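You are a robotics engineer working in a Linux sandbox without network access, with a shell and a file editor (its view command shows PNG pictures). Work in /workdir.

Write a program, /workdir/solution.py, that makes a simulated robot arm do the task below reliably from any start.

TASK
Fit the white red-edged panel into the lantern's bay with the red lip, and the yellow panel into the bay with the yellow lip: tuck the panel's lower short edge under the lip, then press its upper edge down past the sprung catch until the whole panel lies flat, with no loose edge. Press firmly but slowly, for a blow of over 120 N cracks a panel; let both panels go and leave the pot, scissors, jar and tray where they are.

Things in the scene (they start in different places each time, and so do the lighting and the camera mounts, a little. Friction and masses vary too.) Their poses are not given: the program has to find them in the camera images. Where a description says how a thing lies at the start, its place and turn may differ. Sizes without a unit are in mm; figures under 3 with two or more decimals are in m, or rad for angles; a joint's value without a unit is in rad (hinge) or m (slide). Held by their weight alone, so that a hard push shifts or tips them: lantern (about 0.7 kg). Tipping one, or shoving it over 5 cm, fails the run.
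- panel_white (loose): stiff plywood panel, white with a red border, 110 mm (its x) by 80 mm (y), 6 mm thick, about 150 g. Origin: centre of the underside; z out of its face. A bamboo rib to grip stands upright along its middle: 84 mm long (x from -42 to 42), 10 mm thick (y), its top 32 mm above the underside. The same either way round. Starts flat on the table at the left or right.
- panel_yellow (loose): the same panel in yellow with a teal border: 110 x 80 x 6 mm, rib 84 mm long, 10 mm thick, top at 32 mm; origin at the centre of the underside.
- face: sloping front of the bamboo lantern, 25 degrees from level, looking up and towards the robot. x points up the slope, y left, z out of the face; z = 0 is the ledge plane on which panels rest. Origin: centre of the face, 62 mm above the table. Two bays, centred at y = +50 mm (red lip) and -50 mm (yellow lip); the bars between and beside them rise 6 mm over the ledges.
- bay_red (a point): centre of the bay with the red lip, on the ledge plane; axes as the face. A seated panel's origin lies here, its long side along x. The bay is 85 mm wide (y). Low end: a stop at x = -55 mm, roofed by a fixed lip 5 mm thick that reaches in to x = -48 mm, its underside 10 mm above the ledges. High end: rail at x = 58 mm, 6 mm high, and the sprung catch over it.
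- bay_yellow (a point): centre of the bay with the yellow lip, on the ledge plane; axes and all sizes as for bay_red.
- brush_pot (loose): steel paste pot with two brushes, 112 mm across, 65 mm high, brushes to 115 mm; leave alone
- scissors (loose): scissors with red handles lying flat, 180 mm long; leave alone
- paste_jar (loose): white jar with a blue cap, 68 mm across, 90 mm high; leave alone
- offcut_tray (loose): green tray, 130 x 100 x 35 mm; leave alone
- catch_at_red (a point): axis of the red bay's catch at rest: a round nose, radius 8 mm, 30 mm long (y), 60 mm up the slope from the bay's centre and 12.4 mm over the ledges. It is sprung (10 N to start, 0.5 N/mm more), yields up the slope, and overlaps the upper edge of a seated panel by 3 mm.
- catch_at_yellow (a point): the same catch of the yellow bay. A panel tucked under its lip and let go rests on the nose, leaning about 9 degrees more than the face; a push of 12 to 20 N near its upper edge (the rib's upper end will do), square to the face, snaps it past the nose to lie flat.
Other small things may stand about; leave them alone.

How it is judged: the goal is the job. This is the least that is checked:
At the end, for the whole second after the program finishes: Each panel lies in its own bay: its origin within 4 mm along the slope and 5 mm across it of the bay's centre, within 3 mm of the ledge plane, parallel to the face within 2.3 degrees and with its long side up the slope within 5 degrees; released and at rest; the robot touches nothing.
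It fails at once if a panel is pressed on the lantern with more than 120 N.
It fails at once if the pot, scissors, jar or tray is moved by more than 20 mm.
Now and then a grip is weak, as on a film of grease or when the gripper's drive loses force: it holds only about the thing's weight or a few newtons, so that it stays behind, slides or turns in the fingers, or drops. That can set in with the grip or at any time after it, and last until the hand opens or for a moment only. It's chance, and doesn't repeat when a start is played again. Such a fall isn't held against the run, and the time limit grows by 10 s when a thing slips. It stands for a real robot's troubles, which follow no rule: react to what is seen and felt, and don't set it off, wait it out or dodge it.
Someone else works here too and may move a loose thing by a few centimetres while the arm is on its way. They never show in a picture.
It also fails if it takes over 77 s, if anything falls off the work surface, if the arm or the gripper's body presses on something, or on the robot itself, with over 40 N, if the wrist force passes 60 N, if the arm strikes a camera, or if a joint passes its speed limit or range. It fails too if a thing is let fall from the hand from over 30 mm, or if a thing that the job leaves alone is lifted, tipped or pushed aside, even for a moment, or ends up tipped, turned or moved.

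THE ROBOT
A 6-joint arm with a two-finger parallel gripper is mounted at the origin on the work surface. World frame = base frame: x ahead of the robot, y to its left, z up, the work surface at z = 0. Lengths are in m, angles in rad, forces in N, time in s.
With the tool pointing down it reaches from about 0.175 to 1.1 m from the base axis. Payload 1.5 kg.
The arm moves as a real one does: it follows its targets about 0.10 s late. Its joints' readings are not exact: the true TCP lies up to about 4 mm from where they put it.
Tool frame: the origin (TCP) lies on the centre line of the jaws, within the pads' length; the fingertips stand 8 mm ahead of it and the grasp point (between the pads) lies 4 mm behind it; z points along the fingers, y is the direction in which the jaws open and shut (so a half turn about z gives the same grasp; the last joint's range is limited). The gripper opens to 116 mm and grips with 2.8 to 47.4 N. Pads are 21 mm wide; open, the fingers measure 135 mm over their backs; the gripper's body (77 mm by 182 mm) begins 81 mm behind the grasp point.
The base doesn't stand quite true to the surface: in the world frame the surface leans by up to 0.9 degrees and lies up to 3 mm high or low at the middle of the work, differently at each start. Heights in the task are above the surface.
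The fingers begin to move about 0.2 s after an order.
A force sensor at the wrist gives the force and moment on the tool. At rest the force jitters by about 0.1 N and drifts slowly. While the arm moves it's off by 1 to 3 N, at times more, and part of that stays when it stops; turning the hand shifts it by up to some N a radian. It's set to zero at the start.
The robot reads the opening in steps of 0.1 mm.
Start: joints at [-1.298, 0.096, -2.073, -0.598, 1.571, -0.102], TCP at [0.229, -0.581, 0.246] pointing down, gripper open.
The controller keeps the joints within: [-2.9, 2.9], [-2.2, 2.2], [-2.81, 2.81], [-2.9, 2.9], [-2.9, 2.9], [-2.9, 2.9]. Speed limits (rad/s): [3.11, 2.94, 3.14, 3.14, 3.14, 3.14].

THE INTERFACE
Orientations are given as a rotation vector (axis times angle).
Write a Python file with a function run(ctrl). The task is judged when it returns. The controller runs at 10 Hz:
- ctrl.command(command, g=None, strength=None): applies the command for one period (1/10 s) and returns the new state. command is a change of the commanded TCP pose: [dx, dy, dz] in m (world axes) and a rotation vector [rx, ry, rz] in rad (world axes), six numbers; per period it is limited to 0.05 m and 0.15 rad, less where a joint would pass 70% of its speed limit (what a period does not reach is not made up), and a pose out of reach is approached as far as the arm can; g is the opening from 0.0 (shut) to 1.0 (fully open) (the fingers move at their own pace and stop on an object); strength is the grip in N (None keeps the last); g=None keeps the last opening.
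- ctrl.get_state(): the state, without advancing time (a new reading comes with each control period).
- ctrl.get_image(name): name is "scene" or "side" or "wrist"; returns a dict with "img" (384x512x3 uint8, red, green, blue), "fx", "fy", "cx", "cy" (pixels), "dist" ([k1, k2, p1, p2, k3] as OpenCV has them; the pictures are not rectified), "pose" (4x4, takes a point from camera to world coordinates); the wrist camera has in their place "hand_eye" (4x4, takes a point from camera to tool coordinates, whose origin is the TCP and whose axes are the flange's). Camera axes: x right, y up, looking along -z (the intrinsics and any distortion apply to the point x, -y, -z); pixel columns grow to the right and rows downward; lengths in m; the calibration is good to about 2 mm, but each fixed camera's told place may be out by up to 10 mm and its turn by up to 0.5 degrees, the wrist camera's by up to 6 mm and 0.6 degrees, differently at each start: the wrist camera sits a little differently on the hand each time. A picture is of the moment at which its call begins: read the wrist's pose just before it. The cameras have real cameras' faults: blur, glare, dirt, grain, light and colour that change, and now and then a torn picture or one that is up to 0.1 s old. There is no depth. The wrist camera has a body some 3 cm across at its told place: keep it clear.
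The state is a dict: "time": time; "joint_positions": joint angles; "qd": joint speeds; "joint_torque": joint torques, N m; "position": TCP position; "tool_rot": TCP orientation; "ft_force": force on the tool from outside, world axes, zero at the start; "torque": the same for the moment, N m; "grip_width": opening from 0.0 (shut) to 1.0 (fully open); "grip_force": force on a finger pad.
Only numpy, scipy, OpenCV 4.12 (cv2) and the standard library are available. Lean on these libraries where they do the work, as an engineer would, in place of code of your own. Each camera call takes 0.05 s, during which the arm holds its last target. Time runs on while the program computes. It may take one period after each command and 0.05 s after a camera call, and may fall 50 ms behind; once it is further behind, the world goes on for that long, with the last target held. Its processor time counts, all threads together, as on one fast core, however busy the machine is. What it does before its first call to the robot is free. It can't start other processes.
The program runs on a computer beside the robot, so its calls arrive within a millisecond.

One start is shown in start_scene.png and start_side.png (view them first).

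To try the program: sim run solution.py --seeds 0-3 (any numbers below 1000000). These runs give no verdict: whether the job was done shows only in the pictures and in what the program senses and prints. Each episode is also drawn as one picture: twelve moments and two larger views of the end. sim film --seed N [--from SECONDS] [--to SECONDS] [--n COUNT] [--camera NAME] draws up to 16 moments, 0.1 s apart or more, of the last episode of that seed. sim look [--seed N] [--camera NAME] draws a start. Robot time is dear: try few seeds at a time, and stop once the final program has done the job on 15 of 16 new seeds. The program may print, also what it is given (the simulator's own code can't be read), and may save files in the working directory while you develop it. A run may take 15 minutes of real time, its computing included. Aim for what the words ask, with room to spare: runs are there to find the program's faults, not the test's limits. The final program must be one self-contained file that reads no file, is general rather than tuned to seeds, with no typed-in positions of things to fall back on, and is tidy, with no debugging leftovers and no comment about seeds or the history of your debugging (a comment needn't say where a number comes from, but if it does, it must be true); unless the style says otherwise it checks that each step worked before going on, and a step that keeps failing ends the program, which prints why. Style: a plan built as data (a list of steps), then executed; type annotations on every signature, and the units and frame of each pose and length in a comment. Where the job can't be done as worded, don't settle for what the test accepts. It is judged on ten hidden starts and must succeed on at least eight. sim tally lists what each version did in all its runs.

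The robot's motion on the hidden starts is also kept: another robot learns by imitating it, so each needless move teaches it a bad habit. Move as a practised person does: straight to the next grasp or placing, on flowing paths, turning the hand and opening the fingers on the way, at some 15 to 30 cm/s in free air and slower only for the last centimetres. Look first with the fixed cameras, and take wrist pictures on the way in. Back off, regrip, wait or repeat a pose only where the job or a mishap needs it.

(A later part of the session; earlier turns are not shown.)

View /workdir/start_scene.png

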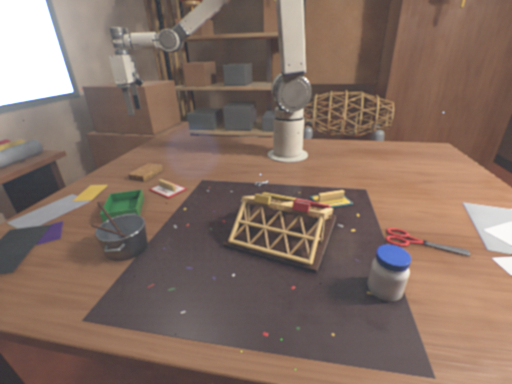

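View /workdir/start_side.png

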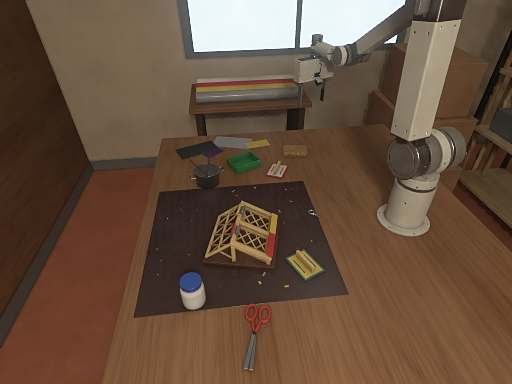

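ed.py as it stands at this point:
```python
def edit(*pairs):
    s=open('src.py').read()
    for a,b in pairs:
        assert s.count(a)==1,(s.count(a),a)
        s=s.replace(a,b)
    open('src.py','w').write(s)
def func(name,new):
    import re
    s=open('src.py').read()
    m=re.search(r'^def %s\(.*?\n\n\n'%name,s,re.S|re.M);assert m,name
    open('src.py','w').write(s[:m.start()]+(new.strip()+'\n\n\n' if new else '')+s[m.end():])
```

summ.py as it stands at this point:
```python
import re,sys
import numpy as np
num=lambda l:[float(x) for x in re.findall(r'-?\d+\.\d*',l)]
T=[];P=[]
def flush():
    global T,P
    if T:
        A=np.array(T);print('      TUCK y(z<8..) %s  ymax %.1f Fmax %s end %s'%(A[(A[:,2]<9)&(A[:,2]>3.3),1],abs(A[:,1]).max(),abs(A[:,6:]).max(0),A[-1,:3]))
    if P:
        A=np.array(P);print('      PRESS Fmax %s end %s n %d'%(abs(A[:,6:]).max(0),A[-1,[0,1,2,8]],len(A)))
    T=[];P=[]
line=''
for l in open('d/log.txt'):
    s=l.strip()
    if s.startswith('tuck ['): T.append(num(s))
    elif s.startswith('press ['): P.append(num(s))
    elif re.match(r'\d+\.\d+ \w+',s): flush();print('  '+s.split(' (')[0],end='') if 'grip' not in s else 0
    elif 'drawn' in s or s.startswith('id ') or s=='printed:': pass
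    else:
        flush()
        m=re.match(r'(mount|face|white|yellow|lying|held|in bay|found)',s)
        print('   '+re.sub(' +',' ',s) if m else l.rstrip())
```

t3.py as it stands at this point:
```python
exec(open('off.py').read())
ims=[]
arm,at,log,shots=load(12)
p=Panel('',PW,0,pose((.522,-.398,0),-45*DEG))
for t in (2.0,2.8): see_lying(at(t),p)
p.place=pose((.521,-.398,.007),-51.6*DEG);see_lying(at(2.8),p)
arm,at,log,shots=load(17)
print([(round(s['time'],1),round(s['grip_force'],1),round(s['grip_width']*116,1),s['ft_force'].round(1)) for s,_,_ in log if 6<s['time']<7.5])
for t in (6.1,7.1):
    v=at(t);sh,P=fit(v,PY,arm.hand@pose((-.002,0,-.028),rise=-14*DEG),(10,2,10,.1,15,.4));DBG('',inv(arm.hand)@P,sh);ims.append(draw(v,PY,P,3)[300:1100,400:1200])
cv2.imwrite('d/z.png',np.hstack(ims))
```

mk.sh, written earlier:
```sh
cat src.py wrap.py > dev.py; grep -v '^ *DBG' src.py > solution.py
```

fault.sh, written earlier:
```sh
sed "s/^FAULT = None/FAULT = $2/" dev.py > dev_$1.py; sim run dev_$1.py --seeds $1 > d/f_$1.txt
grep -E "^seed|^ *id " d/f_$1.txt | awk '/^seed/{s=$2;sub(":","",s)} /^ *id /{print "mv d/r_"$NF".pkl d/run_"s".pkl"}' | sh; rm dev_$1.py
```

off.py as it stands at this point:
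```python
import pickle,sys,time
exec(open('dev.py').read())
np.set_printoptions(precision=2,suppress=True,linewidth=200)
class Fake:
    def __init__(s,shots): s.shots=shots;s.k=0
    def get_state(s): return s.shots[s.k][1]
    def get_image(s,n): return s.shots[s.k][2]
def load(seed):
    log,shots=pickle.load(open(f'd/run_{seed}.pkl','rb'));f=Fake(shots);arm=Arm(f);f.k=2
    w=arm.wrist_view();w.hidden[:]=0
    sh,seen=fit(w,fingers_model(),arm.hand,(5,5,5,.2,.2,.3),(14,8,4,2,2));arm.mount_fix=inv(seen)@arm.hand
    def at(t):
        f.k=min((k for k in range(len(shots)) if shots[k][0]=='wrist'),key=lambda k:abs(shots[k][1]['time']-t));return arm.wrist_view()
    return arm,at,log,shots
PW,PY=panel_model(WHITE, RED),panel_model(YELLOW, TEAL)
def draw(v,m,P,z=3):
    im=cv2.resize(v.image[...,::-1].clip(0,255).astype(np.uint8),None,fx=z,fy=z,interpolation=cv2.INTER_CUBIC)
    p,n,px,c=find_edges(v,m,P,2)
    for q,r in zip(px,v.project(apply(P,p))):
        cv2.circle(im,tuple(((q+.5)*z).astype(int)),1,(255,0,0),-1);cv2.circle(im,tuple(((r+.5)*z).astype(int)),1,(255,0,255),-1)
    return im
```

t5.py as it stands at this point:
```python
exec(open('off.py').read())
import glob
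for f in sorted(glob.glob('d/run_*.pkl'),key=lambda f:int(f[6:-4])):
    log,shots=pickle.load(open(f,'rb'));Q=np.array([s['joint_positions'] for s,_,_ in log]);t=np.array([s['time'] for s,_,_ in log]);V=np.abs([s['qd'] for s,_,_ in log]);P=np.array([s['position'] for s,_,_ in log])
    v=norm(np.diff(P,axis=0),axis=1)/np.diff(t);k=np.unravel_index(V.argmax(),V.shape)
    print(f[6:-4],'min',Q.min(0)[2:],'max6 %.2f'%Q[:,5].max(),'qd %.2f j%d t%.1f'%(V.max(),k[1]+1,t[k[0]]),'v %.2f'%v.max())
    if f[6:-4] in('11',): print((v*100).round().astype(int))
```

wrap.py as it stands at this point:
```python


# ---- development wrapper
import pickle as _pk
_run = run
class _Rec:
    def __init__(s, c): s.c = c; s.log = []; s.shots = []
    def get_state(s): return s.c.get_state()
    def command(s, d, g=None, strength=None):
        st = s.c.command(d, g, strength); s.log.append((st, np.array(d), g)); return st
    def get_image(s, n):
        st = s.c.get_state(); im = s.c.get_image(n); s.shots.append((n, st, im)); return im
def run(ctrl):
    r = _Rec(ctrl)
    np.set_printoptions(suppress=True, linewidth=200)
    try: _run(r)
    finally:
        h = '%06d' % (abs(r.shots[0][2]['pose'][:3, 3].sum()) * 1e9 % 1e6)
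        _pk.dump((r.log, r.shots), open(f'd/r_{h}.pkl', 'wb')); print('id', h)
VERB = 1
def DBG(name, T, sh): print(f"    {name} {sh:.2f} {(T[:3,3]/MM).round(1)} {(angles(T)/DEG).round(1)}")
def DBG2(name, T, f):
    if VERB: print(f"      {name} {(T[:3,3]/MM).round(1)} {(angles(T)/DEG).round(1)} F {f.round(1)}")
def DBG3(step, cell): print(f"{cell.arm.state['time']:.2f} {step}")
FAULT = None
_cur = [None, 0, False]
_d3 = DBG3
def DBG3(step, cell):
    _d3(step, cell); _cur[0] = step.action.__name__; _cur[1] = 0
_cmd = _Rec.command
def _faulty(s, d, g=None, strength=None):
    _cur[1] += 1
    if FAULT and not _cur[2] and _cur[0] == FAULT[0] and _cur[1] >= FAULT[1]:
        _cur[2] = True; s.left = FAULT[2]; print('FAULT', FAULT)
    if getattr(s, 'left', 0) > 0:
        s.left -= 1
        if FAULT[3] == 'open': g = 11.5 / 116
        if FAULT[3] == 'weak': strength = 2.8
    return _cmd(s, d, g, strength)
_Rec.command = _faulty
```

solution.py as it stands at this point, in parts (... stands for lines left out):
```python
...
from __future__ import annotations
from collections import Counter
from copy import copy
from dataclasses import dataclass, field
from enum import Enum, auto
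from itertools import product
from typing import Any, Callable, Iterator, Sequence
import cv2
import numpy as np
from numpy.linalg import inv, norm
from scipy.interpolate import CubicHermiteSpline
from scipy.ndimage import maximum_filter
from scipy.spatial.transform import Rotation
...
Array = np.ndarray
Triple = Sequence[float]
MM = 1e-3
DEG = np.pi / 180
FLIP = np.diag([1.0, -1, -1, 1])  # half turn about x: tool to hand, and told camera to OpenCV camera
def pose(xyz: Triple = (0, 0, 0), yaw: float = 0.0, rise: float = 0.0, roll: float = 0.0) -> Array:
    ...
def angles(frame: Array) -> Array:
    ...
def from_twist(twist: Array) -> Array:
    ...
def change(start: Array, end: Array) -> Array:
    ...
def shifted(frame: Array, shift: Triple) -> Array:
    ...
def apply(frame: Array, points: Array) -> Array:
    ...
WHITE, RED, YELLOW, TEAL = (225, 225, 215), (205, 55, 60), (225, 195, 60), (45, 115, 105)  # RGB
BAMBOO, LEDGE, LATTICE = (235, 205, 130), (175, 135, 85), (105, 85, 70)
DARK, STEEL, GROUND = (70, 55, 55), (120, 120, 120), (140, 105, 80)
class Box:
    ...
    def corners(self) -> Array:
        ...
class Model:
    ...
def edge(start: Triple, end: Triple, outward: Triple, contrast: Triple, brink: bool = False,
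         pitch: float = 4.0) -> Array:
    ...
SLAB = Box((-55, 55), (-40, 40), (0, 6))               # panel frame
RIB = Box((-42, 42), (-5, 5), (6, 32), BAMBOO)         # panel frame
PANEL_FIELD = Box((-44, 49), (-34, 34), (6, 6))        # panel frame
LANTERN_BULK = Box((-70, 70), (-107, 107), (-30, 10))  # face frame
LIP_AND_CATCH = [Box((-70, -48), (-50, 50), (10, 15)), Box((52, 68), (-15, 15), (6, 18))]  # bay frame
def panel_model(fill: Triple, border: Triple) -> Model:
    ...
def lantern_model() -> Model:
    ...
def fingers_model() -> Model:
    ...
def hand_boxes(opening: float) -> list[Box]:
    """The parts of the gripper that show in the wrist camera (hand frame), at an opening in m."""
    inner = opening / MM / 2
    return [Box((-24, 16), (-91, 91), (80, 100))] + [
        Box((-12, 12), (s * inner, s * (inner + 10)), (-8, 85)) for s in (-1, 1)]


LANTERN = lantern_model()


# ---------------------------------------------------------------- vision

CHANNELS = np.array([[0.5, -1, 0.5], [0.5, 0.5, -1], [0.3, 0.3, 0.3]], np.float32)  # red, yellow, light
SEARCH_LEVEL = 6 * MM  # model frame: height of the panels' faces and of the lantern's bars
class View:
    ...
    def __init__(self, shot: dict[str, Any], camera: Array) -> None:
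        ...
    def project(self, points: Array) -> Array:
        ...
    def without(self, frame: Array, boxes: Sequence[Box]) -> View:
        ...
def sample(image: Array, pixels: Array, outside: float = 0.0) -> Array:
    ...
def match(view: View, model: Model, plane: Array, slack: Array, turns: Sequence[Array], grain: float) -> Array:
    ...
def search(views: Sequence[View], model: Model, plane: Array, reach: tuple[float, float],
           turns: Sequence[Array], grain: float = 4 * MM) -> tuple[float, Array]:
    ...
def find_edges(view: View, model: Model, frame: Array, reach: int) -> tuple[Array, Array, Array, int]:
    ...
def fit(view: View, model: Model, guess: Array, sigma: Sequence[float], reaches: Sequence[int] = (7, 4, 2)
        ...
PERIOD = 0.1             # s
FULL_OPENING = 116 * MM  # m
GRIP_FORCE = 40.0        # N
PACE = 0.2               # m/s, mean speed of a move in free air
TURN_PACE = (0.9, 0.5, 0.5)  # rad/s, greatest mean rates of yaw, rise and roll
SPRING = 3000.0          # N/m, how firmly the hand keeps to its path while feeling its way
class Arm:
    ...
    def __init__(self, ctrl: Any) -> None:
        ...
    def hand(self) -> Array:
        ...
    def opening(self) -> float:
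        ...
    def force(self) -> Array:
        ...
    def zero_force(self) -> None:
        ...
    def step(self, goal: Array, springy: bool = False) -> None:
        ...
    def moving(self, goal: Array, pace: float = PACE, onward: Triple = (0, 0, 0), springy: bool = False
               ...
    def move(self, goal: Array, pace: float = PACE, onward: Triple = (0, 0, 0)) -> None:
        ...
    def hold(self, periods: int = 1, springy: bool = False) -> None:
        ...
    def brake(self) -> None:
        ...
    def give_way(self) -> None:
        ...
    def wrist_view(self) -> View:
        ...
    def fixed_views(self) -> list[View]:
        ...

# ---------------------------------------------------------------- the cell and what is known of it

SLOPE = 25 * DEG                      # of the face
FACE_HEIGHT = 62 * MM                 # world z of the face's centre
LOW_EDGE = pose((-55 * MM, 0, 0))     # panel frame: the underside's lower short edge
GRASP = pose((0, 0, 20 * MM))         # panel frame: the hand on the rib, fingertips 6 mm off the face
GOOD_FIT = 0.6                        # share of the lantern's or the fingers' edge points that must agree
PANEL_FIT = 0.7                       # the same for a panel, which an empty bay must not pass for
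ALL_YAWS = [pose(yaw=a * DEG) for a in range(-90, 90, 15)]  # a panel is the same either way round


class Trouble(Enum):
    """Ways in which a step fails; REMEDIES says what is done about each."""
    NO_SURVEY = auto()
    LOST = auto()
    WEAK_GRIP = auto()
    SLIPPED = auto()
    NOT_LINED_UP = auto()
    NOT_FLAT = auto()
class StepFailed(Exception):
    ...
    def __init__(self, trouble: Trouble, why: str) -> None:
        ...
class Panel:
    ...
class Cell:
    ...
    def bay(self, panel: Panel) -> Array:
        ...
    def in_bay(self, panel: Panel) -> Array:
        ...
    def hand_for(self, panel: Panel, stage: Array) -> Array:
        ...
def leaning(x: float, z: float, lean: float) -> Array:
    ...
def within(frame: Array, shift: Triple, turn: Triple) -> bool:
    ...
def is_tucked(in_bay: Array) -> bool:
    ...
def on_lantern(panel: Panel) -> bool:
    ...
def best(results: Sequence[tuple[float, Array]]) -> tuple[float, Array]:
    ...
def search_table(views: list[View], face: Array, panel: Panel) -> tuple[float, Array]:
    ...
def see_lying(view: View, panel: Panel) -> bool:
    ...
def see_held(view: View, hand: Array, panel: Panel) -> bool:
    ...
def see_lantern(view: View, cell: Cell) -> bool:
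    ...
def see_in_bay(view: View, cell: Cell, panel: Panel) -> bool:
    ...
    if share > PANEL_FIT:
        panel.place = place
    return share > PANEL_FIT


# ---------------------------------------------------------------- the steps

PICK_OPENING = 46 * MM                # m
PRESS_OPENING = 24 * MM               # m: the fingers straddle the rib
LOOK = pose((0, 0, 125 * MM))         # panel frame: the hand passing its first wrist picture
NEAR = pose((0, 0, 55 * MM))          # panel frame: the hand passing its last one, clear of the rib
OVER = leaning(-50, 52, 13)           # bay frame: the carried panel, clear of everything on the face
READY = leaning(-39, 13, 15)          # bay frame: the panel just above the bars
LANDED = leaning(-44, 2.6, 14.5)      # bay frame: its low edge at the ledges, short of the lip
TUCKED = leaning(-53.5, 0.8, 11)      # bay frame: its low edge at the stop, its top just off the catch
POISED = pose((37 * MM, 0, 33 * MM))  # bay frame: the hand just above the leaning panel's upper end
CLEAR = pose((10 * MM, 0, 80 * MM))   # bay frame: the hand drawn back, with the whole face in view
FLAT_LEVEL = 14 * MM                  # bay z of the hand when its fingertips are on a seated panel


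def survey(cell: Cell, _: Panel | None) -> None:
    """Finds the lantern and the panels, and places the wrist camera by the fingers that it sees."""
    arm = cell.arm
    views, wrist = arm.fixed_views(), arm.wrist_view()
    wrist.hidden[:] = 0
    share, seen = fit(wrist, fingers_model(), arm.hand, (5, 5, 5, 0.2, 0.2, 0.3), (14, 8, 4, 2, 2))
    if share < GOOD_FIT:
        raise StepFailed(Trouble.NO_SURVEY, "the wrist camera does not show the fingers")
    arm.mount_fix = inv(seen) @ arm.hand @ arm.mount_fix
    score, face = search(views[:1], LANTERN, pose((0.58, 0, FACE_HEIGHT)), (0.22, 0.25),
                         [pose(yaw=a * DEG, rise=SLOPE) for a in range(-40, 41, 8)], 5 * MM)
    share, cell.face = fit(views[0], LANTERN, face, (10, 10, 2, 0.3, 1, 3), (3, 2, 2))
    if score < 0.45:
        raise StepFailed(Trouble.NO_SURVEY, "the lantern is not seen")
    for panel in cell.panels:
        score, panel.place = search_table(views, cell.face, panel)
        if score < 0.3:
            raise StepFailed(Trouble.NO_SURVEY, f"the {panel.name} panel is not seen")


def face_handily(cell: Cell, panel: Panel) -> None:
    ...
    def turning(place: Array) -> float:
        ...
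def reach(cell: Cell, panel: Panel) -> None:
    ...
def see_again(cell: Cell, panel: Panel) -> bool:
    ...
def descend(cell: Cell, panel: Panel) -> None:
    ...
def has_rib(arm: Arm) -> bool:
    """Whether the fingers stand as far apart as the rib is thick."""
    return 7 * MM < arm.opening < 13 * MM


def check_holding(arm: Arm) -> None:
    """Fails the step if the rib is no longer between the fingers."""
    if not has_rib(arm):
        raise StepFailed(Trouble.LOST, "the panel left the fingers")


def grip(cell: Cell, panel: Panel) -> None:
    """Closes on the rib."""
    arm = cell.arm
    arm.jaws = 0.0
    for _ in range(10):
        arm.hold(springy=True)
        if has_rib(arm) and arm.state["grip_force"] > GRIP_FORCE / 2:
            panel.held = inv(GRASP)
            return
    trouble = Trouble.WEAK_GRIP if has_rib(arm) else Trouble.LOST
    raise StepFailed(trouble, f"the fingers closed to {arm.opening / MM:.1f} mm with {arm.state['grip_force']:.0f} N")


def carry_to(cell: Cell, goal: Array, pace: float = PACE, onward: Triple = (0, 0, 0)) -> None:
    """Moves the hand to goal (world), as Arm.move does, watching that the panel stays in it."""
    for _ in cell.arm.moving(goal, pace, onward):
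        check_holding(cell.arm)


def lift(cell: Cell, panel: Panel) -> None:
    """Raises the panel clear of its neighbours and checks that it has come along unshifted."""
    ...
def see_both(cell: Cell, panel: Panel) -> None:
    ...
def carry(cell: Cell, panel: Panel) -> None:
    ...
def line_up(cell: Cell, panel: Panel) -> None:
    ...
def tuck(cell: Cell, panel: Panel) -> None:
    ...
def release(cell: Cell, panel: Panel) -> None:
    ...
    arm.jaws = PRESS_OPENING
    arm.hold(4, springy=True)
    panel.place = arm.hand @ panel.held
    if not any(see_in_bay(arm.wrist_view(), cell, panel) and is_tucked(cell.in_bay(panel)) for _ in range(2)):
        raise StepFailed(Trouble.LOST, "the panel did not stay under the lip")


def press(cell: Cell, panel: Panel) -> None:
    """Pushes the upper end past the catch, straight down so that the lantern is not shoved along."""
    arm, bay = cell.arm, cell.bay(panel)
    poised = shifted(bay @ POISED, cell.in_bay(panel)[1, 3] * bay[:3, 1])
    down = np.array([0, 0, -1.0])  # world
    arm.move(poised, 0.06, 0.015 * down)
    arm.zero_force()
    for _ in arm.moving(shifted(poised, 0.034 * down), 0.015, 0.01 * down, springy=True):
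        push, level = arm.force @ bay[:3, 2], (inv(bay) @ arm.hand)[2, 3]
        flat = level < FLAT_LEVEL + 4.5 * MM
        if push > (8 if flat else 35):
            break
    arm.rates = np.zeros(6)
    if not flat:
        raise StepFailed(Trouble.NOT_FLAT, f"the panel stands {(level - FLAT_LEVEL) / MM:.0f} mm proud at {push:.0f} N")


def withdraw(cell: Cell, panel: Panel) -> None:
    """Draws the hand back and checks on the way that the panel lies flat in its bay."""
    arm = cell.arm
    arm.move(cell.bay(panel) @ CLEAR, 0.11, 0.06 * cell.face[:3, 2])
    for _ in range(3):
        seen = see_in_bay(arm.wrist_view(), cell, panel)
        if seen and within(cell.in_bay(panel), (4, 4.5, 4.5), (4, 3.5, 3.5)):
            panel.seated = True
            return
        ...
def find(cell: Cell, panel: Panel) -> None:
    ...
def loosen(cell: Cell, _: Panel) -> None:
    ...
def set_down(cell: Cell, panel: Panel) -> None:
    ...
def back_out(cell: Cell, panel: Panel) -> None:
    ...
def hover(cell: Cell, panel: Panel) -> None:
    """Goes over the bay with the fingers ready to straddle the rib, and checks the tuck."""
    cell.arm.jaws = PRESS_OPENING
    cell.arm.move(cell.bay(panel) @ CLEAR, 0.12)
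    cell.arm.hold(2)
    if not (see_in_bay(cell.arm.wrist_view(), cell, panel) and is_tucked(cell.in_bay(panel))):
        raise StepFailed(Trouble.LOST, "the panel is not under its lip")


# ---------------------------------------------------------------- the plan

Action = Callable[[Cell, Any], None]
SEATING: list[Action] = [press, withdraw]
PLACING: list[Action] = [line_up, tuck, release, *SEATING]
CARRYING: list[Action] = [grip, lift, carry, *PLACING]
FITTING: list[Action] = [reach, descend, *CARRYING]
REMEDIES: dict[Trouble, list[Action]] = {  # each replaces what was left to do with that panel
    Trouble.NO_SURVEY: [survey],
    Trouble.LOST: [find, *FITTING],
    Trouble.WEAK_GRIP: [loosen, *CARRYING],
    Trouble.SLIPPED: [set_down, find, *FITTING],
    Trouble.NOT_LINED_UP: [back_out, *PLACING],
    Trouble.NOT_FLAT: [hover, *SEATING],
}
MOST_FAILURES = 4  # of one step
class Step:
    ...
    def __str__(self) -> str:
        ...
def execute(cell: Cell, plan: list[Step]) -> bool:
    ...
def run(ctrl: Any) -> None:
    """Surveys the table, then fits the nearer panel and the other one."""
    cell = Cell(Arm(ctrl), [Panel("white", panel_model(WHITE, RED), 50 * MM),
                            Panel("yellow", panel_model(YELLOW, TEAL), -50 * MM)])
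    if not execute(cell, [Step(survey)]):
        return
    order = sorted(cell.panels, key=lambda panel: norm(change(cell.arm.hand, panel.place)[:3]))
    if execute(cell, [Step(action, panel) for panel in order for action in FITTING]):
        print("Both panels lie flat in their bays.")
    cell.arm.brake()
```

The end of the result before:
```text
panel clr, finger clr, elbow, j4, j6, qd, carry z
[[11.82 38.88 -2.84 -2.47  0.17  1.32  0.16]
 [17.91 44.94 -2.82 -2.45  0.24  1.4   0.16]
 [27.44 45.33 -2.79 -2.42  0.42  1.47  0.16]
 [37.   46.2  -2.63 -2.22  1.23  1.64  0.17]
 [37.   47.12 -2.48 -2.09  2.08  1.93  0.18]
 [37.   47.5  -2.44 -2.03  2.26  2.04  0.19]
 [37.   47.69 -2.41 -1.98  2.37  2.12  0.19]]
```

```bash
cd /workdir; python - <<'E'
import pickle
for seed,a,b in ((16,4.3,5.1),(17,21.7,22.6),(10,16.4,18.7),(13,16.7,18.8),(19,11.6,12.6)):
    log,_=pickle.load(open(f'd/run_{seed}.pkl','rb'))
    print(seed,[(round(s['grip_force'],1),round(s['grip_width']*116,1),round(float(s['position'][2])*1e3)) for s,_,_ in log if a<s['time']<b])
from ed import *
func('grip','''
def grip(cell: Cell, panel: Panel) -> None:
    """Closes on the rib, and checks the gap and the force once the fingers have stopped."""
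    arm = cell.arm
    arm.jaws = 0.0
    for _ in range(10):
        before = arm.opening
        arm.hold(springy=True)
        firm = arm.state["grip_force"] > GRIP_FORCE / 2
        if arm.opening < RIB_GAP[1] and (firm or before - arm.opening < 0.2 * MM):
            break
    if not (has_rib(arm) and firm):
        raise StepFailed(Trouble.WEAK_GRIP if has_rib(arm) else Trouble.LOST,
                         f"the fingers closed to {arm.opening / MM:.1f} mm with {arm.state['grip_force']:.0f} N")
    panel.held = inv(GRASP)
''')
edit(('return 7 * MM < arm.opening < 13 * MM','return RIB_GAP[0] < arm.opening < RIB_GAP[1]'),
('PICK_OPENING = 46','RIB_GAP = (7 * MM, 13 * MM)           # m: least and greatest opening with the rib gripped\nPICK_OPENING = 46'))
E
cat >> wrap.py <<'E'
_once = set()
def _first(k):
    if FAULT and FAULT[0] == k and k not in _once: _once.add(k); print('FAULT', FAULT); return True
_d4 = DBG3
def DBG3(step, cell):
    _d4(step, cell); n = step.action.__name__; a = cell.arm
    if n == 'tuck' and _first('faceerr'): cell.face = cell.face @ pose(np.array(FAULT[1]) * MM)
    if n == 'press' and _first('nopress'):
        a.move(cell.bay(step.panel) @ POISED, .06); raise StepFailed(Trouble.NOT_FLAT, 'injected')
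    if n == 'grip' and _first('tiltgrip'):
        a.jaws = PICK_OPENING; a.move(a.wanted @ pose((FAULT[1] * MM, 0, 2 * MM), rise=FAULT[2] * DEG), .05); a.hold(2)
    if n == 'tuck' and _first('lay'):
        a.move(cell.face @ pose(np.array(FAULT[1]) * MM, FAULT[2] * DEG, FAULT[3] * DEG) @ pose((0, 0, .03)) @ inv(step.panel.held), .08)
        a.move(cell.face @ pose(np.array(FAULT[1]) * MM, FAULT[2] * DEG, FAULT[3] * DEG) @ inv(step.panel.held), .04)
        a.jaws = PICK_OPENING; a.hold(5); raise StepFailed(Trouble.LOST, 'injected')
E
sh mk.sh; sh fault.sh 22 "('tiltgrip',10,15)"; sh fault.sh 23 "('faceerr',(0,5,0))"; sh fault.sh 24 "('lay',(8,10,20),15,8)"; sh fault.sh 25 "('nopress',)";  sh fault.sh 26 "('grip',1,7,'weak')"; sh fault.sh 27 "('faceerr',(0,0,6))"; cat d/f_2[2-7].txt > d/log.txt; python summ.py | grep -vE "survey|^   (white|yellow)|^   face (0.[89]|1.0)"
```

```text
16 [(0.0, 25.4, 26), (0.0, 12.4, 26), (40.0, 9.8, 26), (40.0, 9.8, 26), (6.9, 10.0, 30), (6.4, 10.0, 40), (0.0, 2.3, 55), (0.0, 0.5, 71)]
17 [(0.0, 25.4, 27), (0.0, 12.4, 27), (40.0, 9.8, 27), (40.0, 9.8, 27), (40.0, 9.8, 31), (40.0, 9.8, 41), (9.2, 10.0, 56), (0.0, 4.1, 72), (0.0, 0.5, 87)]
10 [(40.0, 9.8, 103), (40.0, 9.8, 117), (40.0, 9.8, 123), (40.0, 9.8, 132), (40.0, 9.8, 140), (40.0, 9.8, 149), (30.0, 9.8, 157), (40.0, 9.7, 161), (40.0, 9.7, 166), (40.0, 9.7, 169), (40.0, 9.7, 174), (40.0, 9.7, 178), (40.0, 9.7, 179), (40.0, 9.7, 179), (40.0, 9.7, 179), (40.0, 9.7, 178), (40.0, 9.7, 176), (40.0, 9.7, 171), (40.0, 9.7, 166), (40.0, 9.7, 163), (40.0, 9.7, 159), (40.0, 9.7, 155), (40.0, 9.7, 151)]
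13 [(40.0, 9.8, 99), (40.0, 9.8, 113), (40.0, 9.8, 118), (40.0, 9.8, 127), (40.0, 9.8, 135), (40.0, 9.8, 143), (40.0, 9.8, 152), (40.0, 9.8, 156), (40.0, 9.8, 160), (40.0, 9.8, 164), (40.0, 9.8, 169), (40.0, 9.8, 171), (40.0, 9.8, 172), (13.0, 10.0, 172), (40.0, 9.7, 171), (40.0, 9.7, 169), (40.0, 9.7, 164), (40.0, 9.7, 159), (40.0, 9.7, 156), (40.0, 9.7, 152)]
19 [(19.8, 10.0, 87), (19.8, 10.0, 102), (19.8, 10.0, 110), (19.8, 10.0, 123), (19.8, 10.0, 133), (19.8, 10.0, 142), (19.8, 10.0, 146), (19.8, 10.0, 145), (40.0, 9.8, 144)]
seed 22: ran (32.05 s, 0.15 s of it while the program computed)
  peaks (forces smoothed over 0.04 s; joint_speed as a share of its limit): {'wrist_N': 14.25, 'joint_speed': 0.39}
   face 0.64 0.81 [ 492.3 -107.5 63.2] [ 4.6 24.7 1.3]
  0.10 reach   lying 1.00 [ 424.5 -411.7 3.5] [-57.6 0.1 -0. ]
  1.70 descend   lying 1.00 [ 424.5 -411.5 3. ] [-57.6 0.2 0. ]
    FAULT ('tiltgrip', 10, 15)
  4.30 lift   held 1.00 [-12.9 0. -18.5] [ 0.1 -14.8 0. ]
    lift (yellow panel) failed: the panel has shifted in the fingers
  5.10 set_down  7.25 find   found 1.00 [ 424.7 -414.1 2.8] [-57.7 0.4 -0.3]
  8.25 reach  8.25 descend   lying 1.00 [ 424.8 -414. 3.2] [-57.8 0.3 -0.3]
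  9.95 lift   held 1.00 [ -2.7 0.1 -21.4] [ 0.1 0.1 -0. ]
  10.75 carry   held 1.00 [ -2.6 0.2 -21.5] [0.1 0. 0. ]
  12.10 line_up   held 1.00 [ -2.6 0.2 -21.6] [ 0.1 -0.1 0. ]
  12.95 tuck      TUCK y(z<8..) [-1.7 -1. ]  ymax 3.1 Fmax [0.4 0.8 2.1] end [-53.3   0.9   2.4]
  14.10 release   face 0.99 [ 497.3 -111.5 62.2] [ 5.8 25. -0.6]
   in bay 1.00 [0.1 0.8 8.9] [-0. 9. 0.3]
  14.50 press      PRESS Fmax [ 6.4  2.6 13.2] end [26.3 -0.  14.4  9.5] n 14
  16.65 withdraw   face 0.98 [ 498. -112. 62.3] [ 6. 24.7 -0.4]
   in bay 1.00 [0.4 0.9 0.6] [0. 0.1 0.5]
  17.35 reach   lying 1.00 [504.5 385.4 0. ] [-6.4 0.1 0. ]
  20.20 descend   lying 1.00 [504.3 385.4 -0.5] [-6.4 0. 0. ]
  22.10 lift   held 1.00 [ -1.7 0.1 -20.7] [0.1 0.3 0. ]
  22.90 carry   held 1.00 [ -1.7 0.2 -20.7] [ 0.1 -0.1 0. ]
  25.15 line_up   held 1.00 [ -1.7 0.2 -20.7] [ 0.1 -0.2 0. ]
  26.00 tuck      TUCK y(z<8..) [0.5]  ymax 2.1 Fmax [3.7 0.5 3.2] end [-53.3  -0.7   2.9]
  27.15 release   face 1.00 [ 498.5 -111.4 62.5] [ 5.9 25. -0.5]
   in bay 1.00 [0.2 0.6 9.2] [-0. 9.1 0.1]
  27.55 press      PRESS Fmax [ 6.8  2.2 13.6] end [27.6  1.5 14.6  8.6] n 14
  29.70 withdraw   face 0.97 [ 498.9 -111.4 63. ] [ 5.9 25.1 -0.5]
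   in bay 1.00 [0.5 0.6 0.5] [-0. -0.2 0.5]
    Both panels lie flat in their bays.
1 run
seed 23: ran (27.59 s, 0.14 s of it while the program computed)
  peaks (forces smoothed over 0.04 s; joint_speed as a share of its limit): {'wrist_N': 14.73, 'joint_speed': 0.34}; upsets: ['panel_white was moved 27 mm at 0.8 s']
   face 0.76 0.94 [586.9 -82.4 62.3] [-12.4 25. -1.2]
  0.10 reach   lying 1.00 [ 395.6 -367.9 8.2] [-31.1 0.2 -0. ]
  1.69 descend   lying 0.99 [ 396.6 -367.8 8. ] [-31.1 0.3 -0.1]
  3.59 lift   held 0.91 [ 1.4 0.2 -19.7] [ 0. 0.2 -0. ]
  4.39 carry   held 0.91 [ 2. 0.2 -19.1] [ 0. 0.7 -0. ]
  6.34 line_up   held 0.91 [ 1.9 0.2 -19.4] [-0. 0.5 0. ]
  7.09 tuck    FAULT ('faceerr', (0, 5, 0))
      TUCK y(z<8..) [-1.8 -0.6  0.2  0.3  0.6  0.9  1.1]  ymax 5.1 Fmax [ 9.3  2.4 14.4] end [-47.8   1.1   4.7]
    tuck (white panel) failed: the panel stopped short of the lip
  8.24 back_out   held 0.91 [ 1. 0.4 -19.2] [ 0.1 -1.7 0. ]
  9.24 line_up   held 0.91 [ 0.9 0.4 -19.3] [ 0.1 -1.8 0. ]
  9.69 tuck      TUCK y(z<8..) [-2.4 -2.1]  ymax 2.5 Fmax [2.  0.7 5. ] end [-54.    1.9   3.1]
  10.84 release   face 0.84 [586.9 -73.8 67.3] [-13.1 25.6 -0.2]
   in bay 0.98 [0. 1.3 7.7] [-0. 9. -0.3]
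  11.24 press      PRESS Fmax [ 8.4  0.7 13.7] end [26.8  1.3 13.6 10.1] n 15
  13.49 withdraw   face 0.88 [587.1 -73.8 67.9] [-13.3 25.7 -0.3]
   in bay 0.95 [1.3 1.2 0.8] [-0.1 0.6 -0.3]
  14.19 reach   lying 1.00 [492.7 310.5 3.2] [50.7 0.1 -0. ]
  15.94 descend   lying 1.00 [492.9 311. 2.5] [50.7 -0.1 0.1]
  17.74 lift   held 0.98 [ -0.4 0. -20.8] [-0.1 0.7 0. ]
  18.54 carry   held 1.00 [ -0.3 0.1 -20. ] [-0.1 0.3 0. ]
  20.69 line_up   held 1.00 [ -0.6 0.1 -20.5] [-0. 0. 0.]
  21.54 tuck      TUCK y(z<8..) [1.1]  ymax 1.1 Fmax [3.8 0.9 3.5] end [-53.2  -0.3   2.7]
  22.69 release   face 0.87 [587.9 -74.6 66.9] [-13.3 25.5 -0.6]
   in bay 1.00 [ 0.4 -0.5 9.3] [-0. 10. 0.8]
  23.09 press      PRESS Fmax [ 7.   0.9 15.2] end [25.6  0.  14.3 10.1] n 14
  25.24 withdraw   face 0.81 [587.5 -74.7 67.3] [-13.1 25.7 -0.6]
   in bay 1.00 [ 1.5 -0.5 0.7] [-0.1 0.7 0.3]
    Both panels lie flat in their bays.
1 run
seed 24: ran (33.86 s, 0.16 s of it while the program computed)
  peaks (forces smoothed over 0.04 s; joint_speed as a share of its limit): {'wrist_N': 12.14, 'joint_speed': 0.53}; upsets: ['panel_white was moved 35 mm at 1.5 s']
   face 0.72 0.90 [538.3 -91. 61. ] [ 0.6 25.6 -0.1]
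  0.10 reach   lying 1.00 [ 465.6 -364.2 10.1] [46.1 0.2 0.1]
  2.51 descend   lying 1.00 [ 465.2 -364.6 9. ] [46.1 0.7 0.2]
  4.31 lift   held 0.97 [ 0.3 3.7 -19.7] [-0.1 1.1 0. ]
  5.11 carry   held 0.96 [ 0.5 3.8 -19.2] [-0.1 1.3 0. ]
   face 0.79 [534.4 -78.8 76.1] [ 0.1 25.9 0.2]
  6.76 line_up   held 0.96 [ 0.4 3.8 -19.5] [-0.1 1.2 0. ]
  7.41 tuck    FAULT ('lay', (8, 10, 20), 15, 8)
    tuck (white panel) failed: injected
  9.36 find   face 0.76 [534. -79. 76.2] [ 0.1 26. 1.2]
   in bay 0.58 [ 1.7 -1.9 6.9] [-0.1 1.9 2.4]
   found 0.47 [621.1 15.7 -2.9] [-82.1 -21. -1.9]
   found fixed 0.50 [390. -80. 0.] [ 0. -0. 0.]
  10.36 reach   lying 1.00 [392.4 -72.5 13.3] [-2.2 0.1 0.1]
  11.61 descend   lying 0.98 [392.8 -72.9 12.8] [-2.2 0.3 0.2]
  13.31 lift   held 0.88 [ 1.4 4.1 -19.4] [-0. 0.8 0. ]
  14.11 carry   held 0.96 [ 1.5 4.1 -20.2] [-0.1 1.5 0. ]
   face 0.77 [534.5 -79.5 76.5] [ 0.2 26.1 1.2]
  15.46 line_up   held 0.96 [ 1.4 4.1 -20.4] [-0. 1.4 0. ]
  16.31 tuck      TUCK y(z<8..) [-0.1]  ymax 0.8 Fmax [0.9 0.4 1.3] end [-53.    0.3   2.4]
  17.46 release   face 0.87 [534.3 -79.4 75.5] [ 0.3 25.9 1. ]
   in bay 0.94 [0.5 0.5 9.1] [-0.1 10.1 0.6]
  17.86 press      PRESS Fmax [1.  2.1 9. ] end [30.3  0.  18.2  9. ] n 12
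  19.81 withdraw   face 0.84 [536.3 -79.4 75.9] [ 0.3 26.3 0.8]
   in bay 0.96 [1.4 0.3 9.7] [-0.2 9.7 0.4]
   in bay 0.98 [1.4 0.2 9.2] [-0.2 9.3 0.2]
   in bay 0.98 [1.3 0.3 8.9] [-0.2 9.5 -0.1]
    withdraw (white panel) failed: the panel does not lie flat
  21.06 hover   face 0.91 [536.4 -79.4 75.9] [ 0.3 26.3 1. ]
   in bay 0.98 [1.1 0.3 9.6] [-0.2 9.5 0.2]
  21.46 press      PRESS Fmax [ 1.1  2.9 12.2] end [30.6  0.  18.3 12.2] n 12
  23.61 withdraw   face 0.85 [536.4 -79.7 76.1] [ 0.2 26.4 1. ]
   in bay 0.97 [1.5 0.2 9.4] [-0.2 9.6 0.2]
   in bay 0.98 [1.4 0.1 9.5] [-0.2 9.4 0.3]
   in bay 0.98 [1. 0.1 9.3] [-0.1 9.5 0.1]
    withdraw (white panel) failed: the panel does not lie flat
  24.86 hover   face 0.89 [536.6 -79.7 76. ] [ 0.2 26.3 1. ]
   in bay 0.97 [1.3 0.2 9.5] [-0.3 9.6 0.1]
  25.26 press      PRESS Fmax [ 0.8  0.8 12.2] end [30.5  0.1 18.1 12.2] n 12
  27.41 withdraw   face 0.83 [536.8 -79.6 75.8] [ 0.1 26.4 0.8]
   in bay 0.96 [1.8 0.3 9.8] [-0.4 9.8 0.1]
   in bay 0.97 [1.4 0.1 9.6] [-0.2 9.5 0.2]
   in bay 0.97 [1.3 0.2 9.3] [-0.1 9.5 0.7]
    withdraw (white panel) failed: the panel does not lie flat
  28.66 hover   face 0.89 [537. -79.6 75.9] [ 0.1 26.3 0.9]
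   in bay 0.97 [1.4 0.2 9.5] [-0.1 9.6 0.6]
  29.06 press      PRESS Fmax [ 1.   1.2 10.9] end [30.3 -0.2 18.2 10.9] n 12
  31.21 withdraw   face 0.87 [537.2 -79.6 75.8] [ 0. 26.4 0.8]
   in bay 0.97 [1.7 0.3 9.7] [-0.4 9.8 0.2]
   in bay 0.97 [1.2 0.1 9.5] [-0.2 9.3 0.1]
   in bay 0.97 [1.3 0.2 9.3] [-0.1 9.5 0.5]
    withdraw (white panel) failed: the panel does not lie flat
    Giving up: withdraw (white panel) has failed 4 times.
1 run
seed 25: ran (26.75 s, 0.15 s of it while the program computed)
  peaks (forces smoothed over 0.04 s; joint_speed as a share of its limit): {'wrist_N': 14.33, 'joint_speed': 0.42}
   face 0.77 0.84 [ 526.1 -131.9 60.1] [-4.7 24.8 -1.2]
  0.10 reach   lying 1.00 [ 402.6 -418.7 7. ] [-13.5 -0. -0. ]
  1.70 descend   lying 1.00 [ 402.4 -418.9 6.4] [-13.5 -0.2 -0.1]
  3.50 lift   held 1.00 [ -0.2 0.1 -20.2] [-0. -0.1 0. ]
  4.30 carry   held 1.00 [ -0. 0.1 -20.1] [-0.1 -0.1 0. ]
  6.05 line_up   held 1.00 [ -0.1 0.1 -20.2] [-0.1 -0.1 0. ]
  6.90 tuck      TUCK y(z<8..) [0.8 0.4]  ymax 1.4 Fmax [4.2 0.5 4.7] end [-52.6  -0.1   2.6]
  8.05 release   face 0.78 [ 535.1 -134.8 64.3] [-4.1 24.6 -0.2]
   in bay 1.00 [0.1 0.3 9.7] [-0.1 9. 0.1]
  8.45 press    FAULT ('nopress',)
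    press (white panel) failed: injected
  9.20 hover   face 0.90 [ 535. -134.6 64.8] [-4.2 24.6 -0.2]
   in bay 1.00 [0.7 0.2 9.6] [-0.1 9.2 0. ]
  9.90 press      PRESS Fmax [ 7.5  1.6 13.6] end [26.2 -1.3 13.4 11.9] n 15
  12.35 withdraw   face 0.88 [ 536.4 -135.1 65. ] [-4.5 24.6 -0.2]
   in bay 1.00 [0.6 0.2 0.3] [-0.1 -0. 0.2]
  13.05 reach   lying 1.00 [402.9 255.9 3.4] [-25.6 0. 0. ]
  14.90 descend   lying 1.00 [402.6 255.9 2.7] [-25.6 -0.1 0.1]
  16.70 lift   held 1.00 [ -1.5 0.1 -20.6] [-0. -0.2 0. ]
  17.50 carry   held 1.00 [ -1.3 0.1 -20.3] [-0. -0.2 0. ]
  19.75 line_up   held 1.00 [ -1.3 0.1 -20.4] [-0. -0.3 0. ]
  20.60 tuck      TUCK y(z<8..) [1.]  ymax 2.1 Fmax [3.4 1.2 3.9] end [-54.   -1.9   2.8]
  21.75 release   face 0.80 [ 536.1 -135.8 64.5] [-4.5 24.8 -0.2]
   in bay 1.00 [ 0.1 -0.9 9.4] [-0.1 8.8 0.1]
  22.15 press      PRESS Fmax [ 6.4  2.3 14.2] end [26.7  0.3 13.9 14.2] n 15
  24.40 withdraw   face 0.90 [ 537.2 -136.3 65.1] [-4.1 24.8 -0.3]
   in bay 1.00 [ 0.3 -1. 0.3] [-0. -0.4 0.1]
    Both panels lie flat in their bays.
1 run
seed 26: ran (29.79 s, 0.14 s of it while the program computed)
  peaks (forces smoothed over 0.04 s; joint_speed as a share of its limit): {'wrist_N': 14.13, 'joint_speed': 0.36}
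   face 0.62 0.70 [ 555.9 -114.8 62.3] [ 7.7 25.5 0.1]
  0.10 reach   lying 1.00 [ 352.2 -290.9 1.4] [-24.3 0.1 0. ]
  2.09 descend   lying 1.00 [ 352.1 -291.4 1. ] [-24.3 0.1 0.1]
    FAULT ('grip', 1, 7, 'weak')
    grip (yellow panel) failed: the fingers closed to 10.1 mm with 3 N
  4.09 loosen  4.89 lift   held 1.00 [ 1.8 0.1 -20.5] [-0.2 -0.3 0. ]
  5.69 carry   held 1.00 [ 2.1 0.1 -20.4] [-0.1 -0.2 0. ]
  7.14 line_up   held 1.00 [ 2.1 0.1 -20.5] [-0.1 -0.2 0. ]
  7.99 tuck      TUCK y(z<8..) [0.2 0.1]  ymax 2.2 Fmax [0.8 0.4 2.7] end [-52.9   0.2   2.5]
  9.14 release   face 0.79 [ 552.7 -125.8 61.5] [ 7.5 24.9 -0.1]
   in bay 1.00 [0.2 1. 9.2] [-0. 9. 0.3]
  9.54 press      PRESS Fmax [ 6.4  4.  12.9] end [25.8  1.2 14.8 11.6] n 14
  11.69 withdraw   face 0.86 [ 552.8 -126.1 62. ] [ 7.7 24.9 -0.3]
   in bay 1.00 [ 0.3 -0. 0.1] [ 0. -0.4 0.5]
  12.39 reach   lying 1.00 [488.1 396.3 -0.9] [58.6 -0.3 0. ]
  15.34 descend   lying 1.00 [488.5 396.2 -1.9] [58.7 -0.4 0. ]
  17.24 lift    lift (white panel) failed: the panel left the fingers
  17.64 find   found 1.00 [489.3 396. -1.9] [58.6 -0.2 0.2]
  18.24 reach  18.24 descend   lying 1.00 [489.3 396. -1.9] [58.5 -0.5 0.1]
  19.64 lift   held 1.00 [ -1.9 0.1 -22. ] [-0.3 -0.2 0. ]
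  20.44 carry   held 1.00 [ -1.9 0.2 -22.1] [-0.3 -0.1 0. ]
  22.89 line_up   held 1.00 [ -2. 0.2 -22.2] [-0.3 -0.2 0. ]
  23.74 tuck      TUCK y(z<8..) [1.5]  ymax 2.5 Fmax [0.5 0.6 2.5] end [-53.7  -2.3   3. ]
  24.89 release   face 0.82 [ 553.5 -125.9 61.2] [ 7.8 24.8 -0.1]
   in bay 1.00 [ 0.2 -0.5 9.3] [0.1 9.2 0.4]
  25.29 press      PRESS Fmax [ 7.2  2.3 14.1] end [26.5  1.  14.7 11.2] n 14
  27.44 withdraw   face 0.91 [ 554. -125.8 61.7] [ 7.6 24.9 -0.2]
   in bay 1.00 [ 0.4 -0.6 0.4] [-0. -0.3 0.5]
    Both panels lie flat in their bays.
1 run
seed 27: ran (24.82 s, 0.17 s of it while the program computed)
  peaks (forces smoothed over 0.04 s; joint_speed as a share of its limit): {'wrist_N': 14.17, 'joint_speed': 0.41}; upsets: ['panel_white was moved 32 mm at 1.3 s']
   face 0.76 0.91 [597.6 -68.2 62.3] [-5.8 25.3 -0.6]
  0.10 reach   lying 1.00 [ 464.7 -322.8 2. ] [11.2 0.1 0. ]
  2.22 descend   lying 1.00 [ 464.4 -322.5 1.1] [11.2 0.5 0. ]
  4.12 lift   held 0.96 [ 0.4 0.3 -20.1] [0.1 0.6 0. ]
  4.92 carry   held 1.00 [ 0.7 0.3 -19.8] [0.1 0.8 0. ]
  6.57 line_up   held 0.98 [ 0.6 0.3 -20.1] [0.1 0.9 0. ]
  7.52 tuck    FAULT ('faceerr', (0, 0, 6))
      TUCK y(z<8..) [-1.1 -1.1 -1.1]  ymax 1.3 Fmax [2.2 0.3 3. ] end [-54.5   1.3   1.7]
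  8.47 release   face 0.98 [599.9 -69.9 66.6] [-5.4 25.9 0.2]
   in bay 1.00 [0.6 0.7 9.2] [-0.1 9.7 -0.1]
  8.87 press      PRESS Fmax [ 7.3  3.1 13.4] end [27.2  0.1 14.2 11.7] n 15
  11.02 withdraw   face 0.96 [600.7 -69.7 66.6] [-5.5 25.9 0.1]
   in bay 1.00 [0.5 0.8 0.5] [-0.1 0.4 -0.2]
  11.72 reach   lying 1.00 [491.9 274. 7. ] [78. 0.2 -0.1]
  13.37 descend   lying 1.00 [491.7 274. 6.7] [78. 0.4 -0.3]
  15.17 lift   held 1.00 [ 0.8 0.1 -20.1] [ 0.1 0.7 -0. ]
  15.97 carry   held 1.00 [ 0.7 0.2 -20.1] [0.2 0.7 0. ]
  17.92 line_up   held 1.00 [ 0.6 0.2 -20.3] [0.2 0.6 0. ]
  18.77 tuck      TUCK y(z<8..) [1.2 1. ]  ymax 1.7 Fmax [0.5 0.5 2.7] end [-53.4  -1.1   2.7]
  19.92 release   face 0.99 [600.2 -70.1 65.8] [-5.6 25.9 0.2]
   in bay 1.00 [ 0.3 -1.3 8.9] [-0. 9.4 0.4]
  20.32 press      PRESS Fmax [ 7.7  1.6 14.1] end [26.  -0.4 14.1  8.5] n 14
  22.47 withdraw   face 0.98 [601.1 -70.7 65.9] [-5.3 26. 0.3]
   in bay 1.00 [ 0.4 -1.2 0.3] [-0.1 -0.1 0.4]
    Both panels lie flat in their bays.
1 run
```

```bash
cd /workdir; export OMP_NUM_THREADS=1 OPENBLAS_NUM_THREADS=1; grep mount d/f_24.txt; cat > t3.py <<'E'
exec(open('off.py').read())
log,shots=pickle.load(open('d/run_24.pkl','rb'));c=shots[2][2];v=View(c,FLIP@c['hand_eye'])
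sh,P=fit(v,fingers_model(),np.eye(4),(5,5,5,.2,.2,.3),(14,8,4,2,2));DBG('',inv(P),sh)
cv2.imwrite('d/z.png',cv2.convertScaleAbs(draw(v,fingers_model(),P,3),alpha=1.3))
E
python t3.py
```

View /workdir/d/z.png

```text
        mount 0.68 [ 0.  -1.3 11.7] [-0.3  0.  -0.1]
     0.68 [ 0.  -1.3 11.7] [-0.3  0.  -0.1]
```

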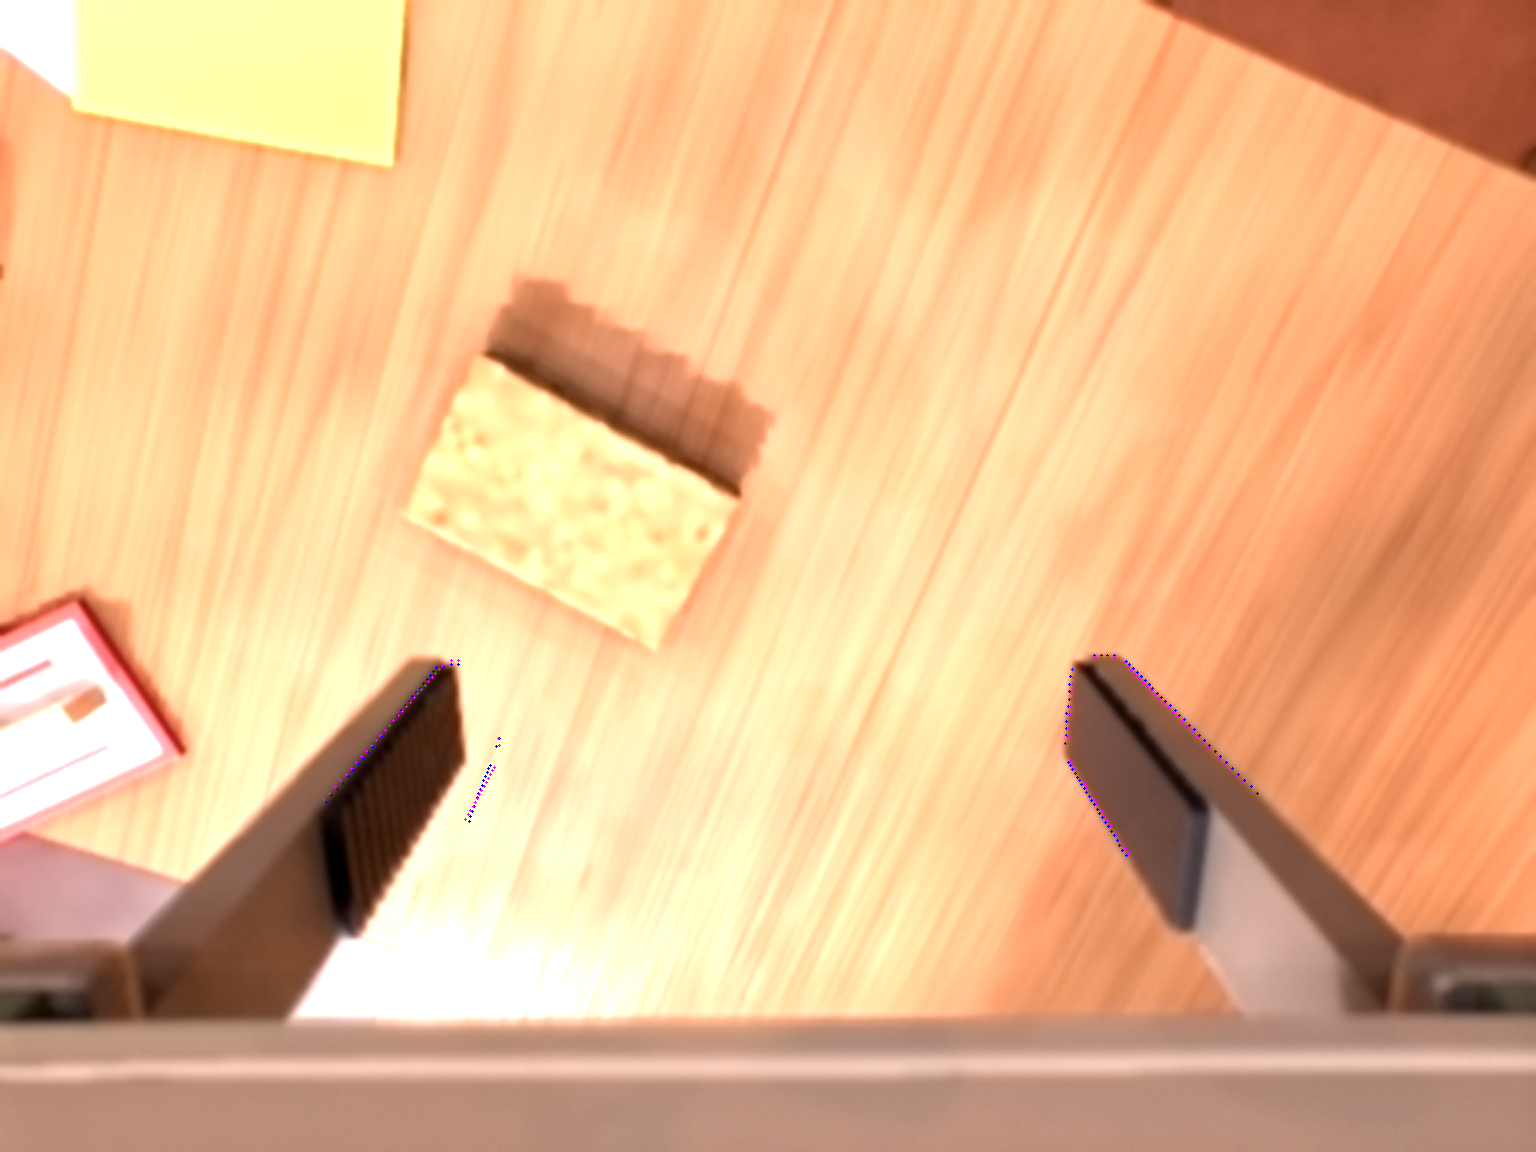

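```bash
cd /workdir; export OMP_NUM_THREADS=1 OPENBLAS_NUM_THREADS=1; python - <<'E'
from ed import *
edit(('''    arm = cell.arm
    views, wrist = arm.fixed_views(), arm.wrist_view()
    wrist.hidden[:] = 0
    share, seen = fit(wrist, fingers_model(), arm.hand, (5, 5, 5, 0.2, 0.2, 0.3), (14, 8, 4, 2, 2))
    DBG("mount", inv(seen) @ arm.hand, share)
    if share < GOOD_FIT:
        raise StepFailed(Trouble.NO_SURVEY, "the wrist camera does not show the fingers")
    arm.mount_fix = inv(seen) @ arm.hand @ arm.mount_fix
''','''    views = cell.arm.fixed_views()
'''),
('''def survey(cell: Cell, _: Panel | None) -> None:
    """Finds the lantern and the panels, and places the wrist camera by the fingers that it sees."""''',
'''def calibrate(cell: Cell, _: None) -> None:
    """Finds how the wrist camera sits on the hand from where it sees the open fingers."""
    arm = cell.arm
    view, hand = arm.wrist_view(), arm.hand
    view.hidden[:] = 0
    starts = [hand @ pose((x * MM, y * MM, 0)) for x, y in ((0, 0), *product((-4, 4), repeat=2))]  # world
    share, seen = best([fit(view, FINGERS, start, (5, 5, 5, 0.2, 0.2, 0.3), (12, 7, 4, 2)) for start in starts])
    DBG("mount", inv(seen) @ hand, share)
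    if share < 0.75 or not within(inv(seen) @ hand, (9, 9, 9), (1.5, 1.5, 1.5)):
        raise StepFailed(Trouble.NO_SURVEY, "the wrist camera does not show the fingers clearly")
    arm.mount_fix = inv(seen) @ hand @ arm.mount_fix


def survey(cell: Cell, _: None) -> None:
    """Finds the lantern and the panels in the fixed cameras."""'''),
('LANTERN = lantern_model()','LANTERN, FINGERS = lantern_model(), fingers_model()'),
('Trouble.NO_SURVEY: [survey]','Trouble.NO_SURVEY: LOOKING'),
('SEATING: list','LOOKING: list[Action] = [calibrate, survey]\nSEATING: list'),
('[Step(survey)]','[Step(action) for action in LOOKING]'),
("the lantern's or the fingers' edge","the lantern's edge"))
func('press','''
def press(cell: Cell, panel: Panel) -> None:
    """Pushes the upper end past the catch, straight down so that the lantern is not shoved along."""
    arm, bay = cell.arm, cell.bay(panel)
    poised = shifted(bay @ POISED, cell.in_bay(panel)[1, 3] * bay[:3, 1])  # world
    down = np.array([0, 0, -1.0])  # world
    arm.move(poised, 0.06, 0.015 * down)
    arm.zero_force()
    touched = -np.inf  # m, bay z of the hand at the first touch
    for _ in arm.moving(shifted(poised, 0.036 * down), 0.015, 0.01 * down, springy=True):
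        push, level = arm.force @ bay[:3, 2], (inv(bay) @ arm.hand)[2, 3]
        DBG2("press", inv(bay) @ arm.hand, arm.force @ bay[:3, :3])
        if push > 4:
            touched = max(touched, level)
        past_catch = touched - level > 11 * MM
        if push > (8 if past_catch else 30):
            break
    arm.rates = np.zeros(6)
    if level > FLAT_LEVEL + 5 * MM:
        raise StepFailed(Trouble.NOT_FLAT, f"the panel is {(level - FLAT_LEVEL) / MM:.0f} mm proud at {push:.0f} N")
''')
E
sed -i "s/h = '%06d' % (abs(r.shots\[0\]\[2\]/h = '%06d' % (abs([c for n, _, c in r.shots if n == 'side'][0]/" wrap.py; sh mk.sh; cat > t8.py <<'E'
exec(open('off.py').read())
import glob
def DBG(n,T,sh): R.append(np.r_[sh,T[:3,3]*1e3])
items=[pickle.load(open(f,'rb')) for f in glob.glob('d/start_*.pkl')];items=[(d['state'],d['wrist']) for d in items]
for f in glob.glob('d/run_*.pkl'):
    n,s,c=next(x for x in pickle.load(open(f,'rb'))[1] if x[0]=='wrist');items.append((s,c))
r=np.random.default_rng(0);bad=0;mins=[]
for s,c in items:
    R=[];arm=Arm(Fake([('wrist',s,c)]));t=time.process_time();calibrate(Cell(arm,[]),None);t=time.process_time()-t;true=arm.mount_fix;mins.append(R[0])
    for k in range(6):
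        arm.mount_fix=pose(r.choice([-6,6],3)*MM)@true
        try: calibrate(Cell(arm,[]),None);e=norm((arm.mount_fix-true)[:3,3])*1e3
        except StepFailed: e=99
        if e>1: bad+=1;print(e,R[-1])
print(bad,len(items)*6,t,np.min(mins,0),np.max(mins,0))
E
python t8.py
```

```text
0 312 0.0729132529999994 [ 0.86 -4.37 -5.86 -5.52] [1.   5.03 3.69 3.96]
```

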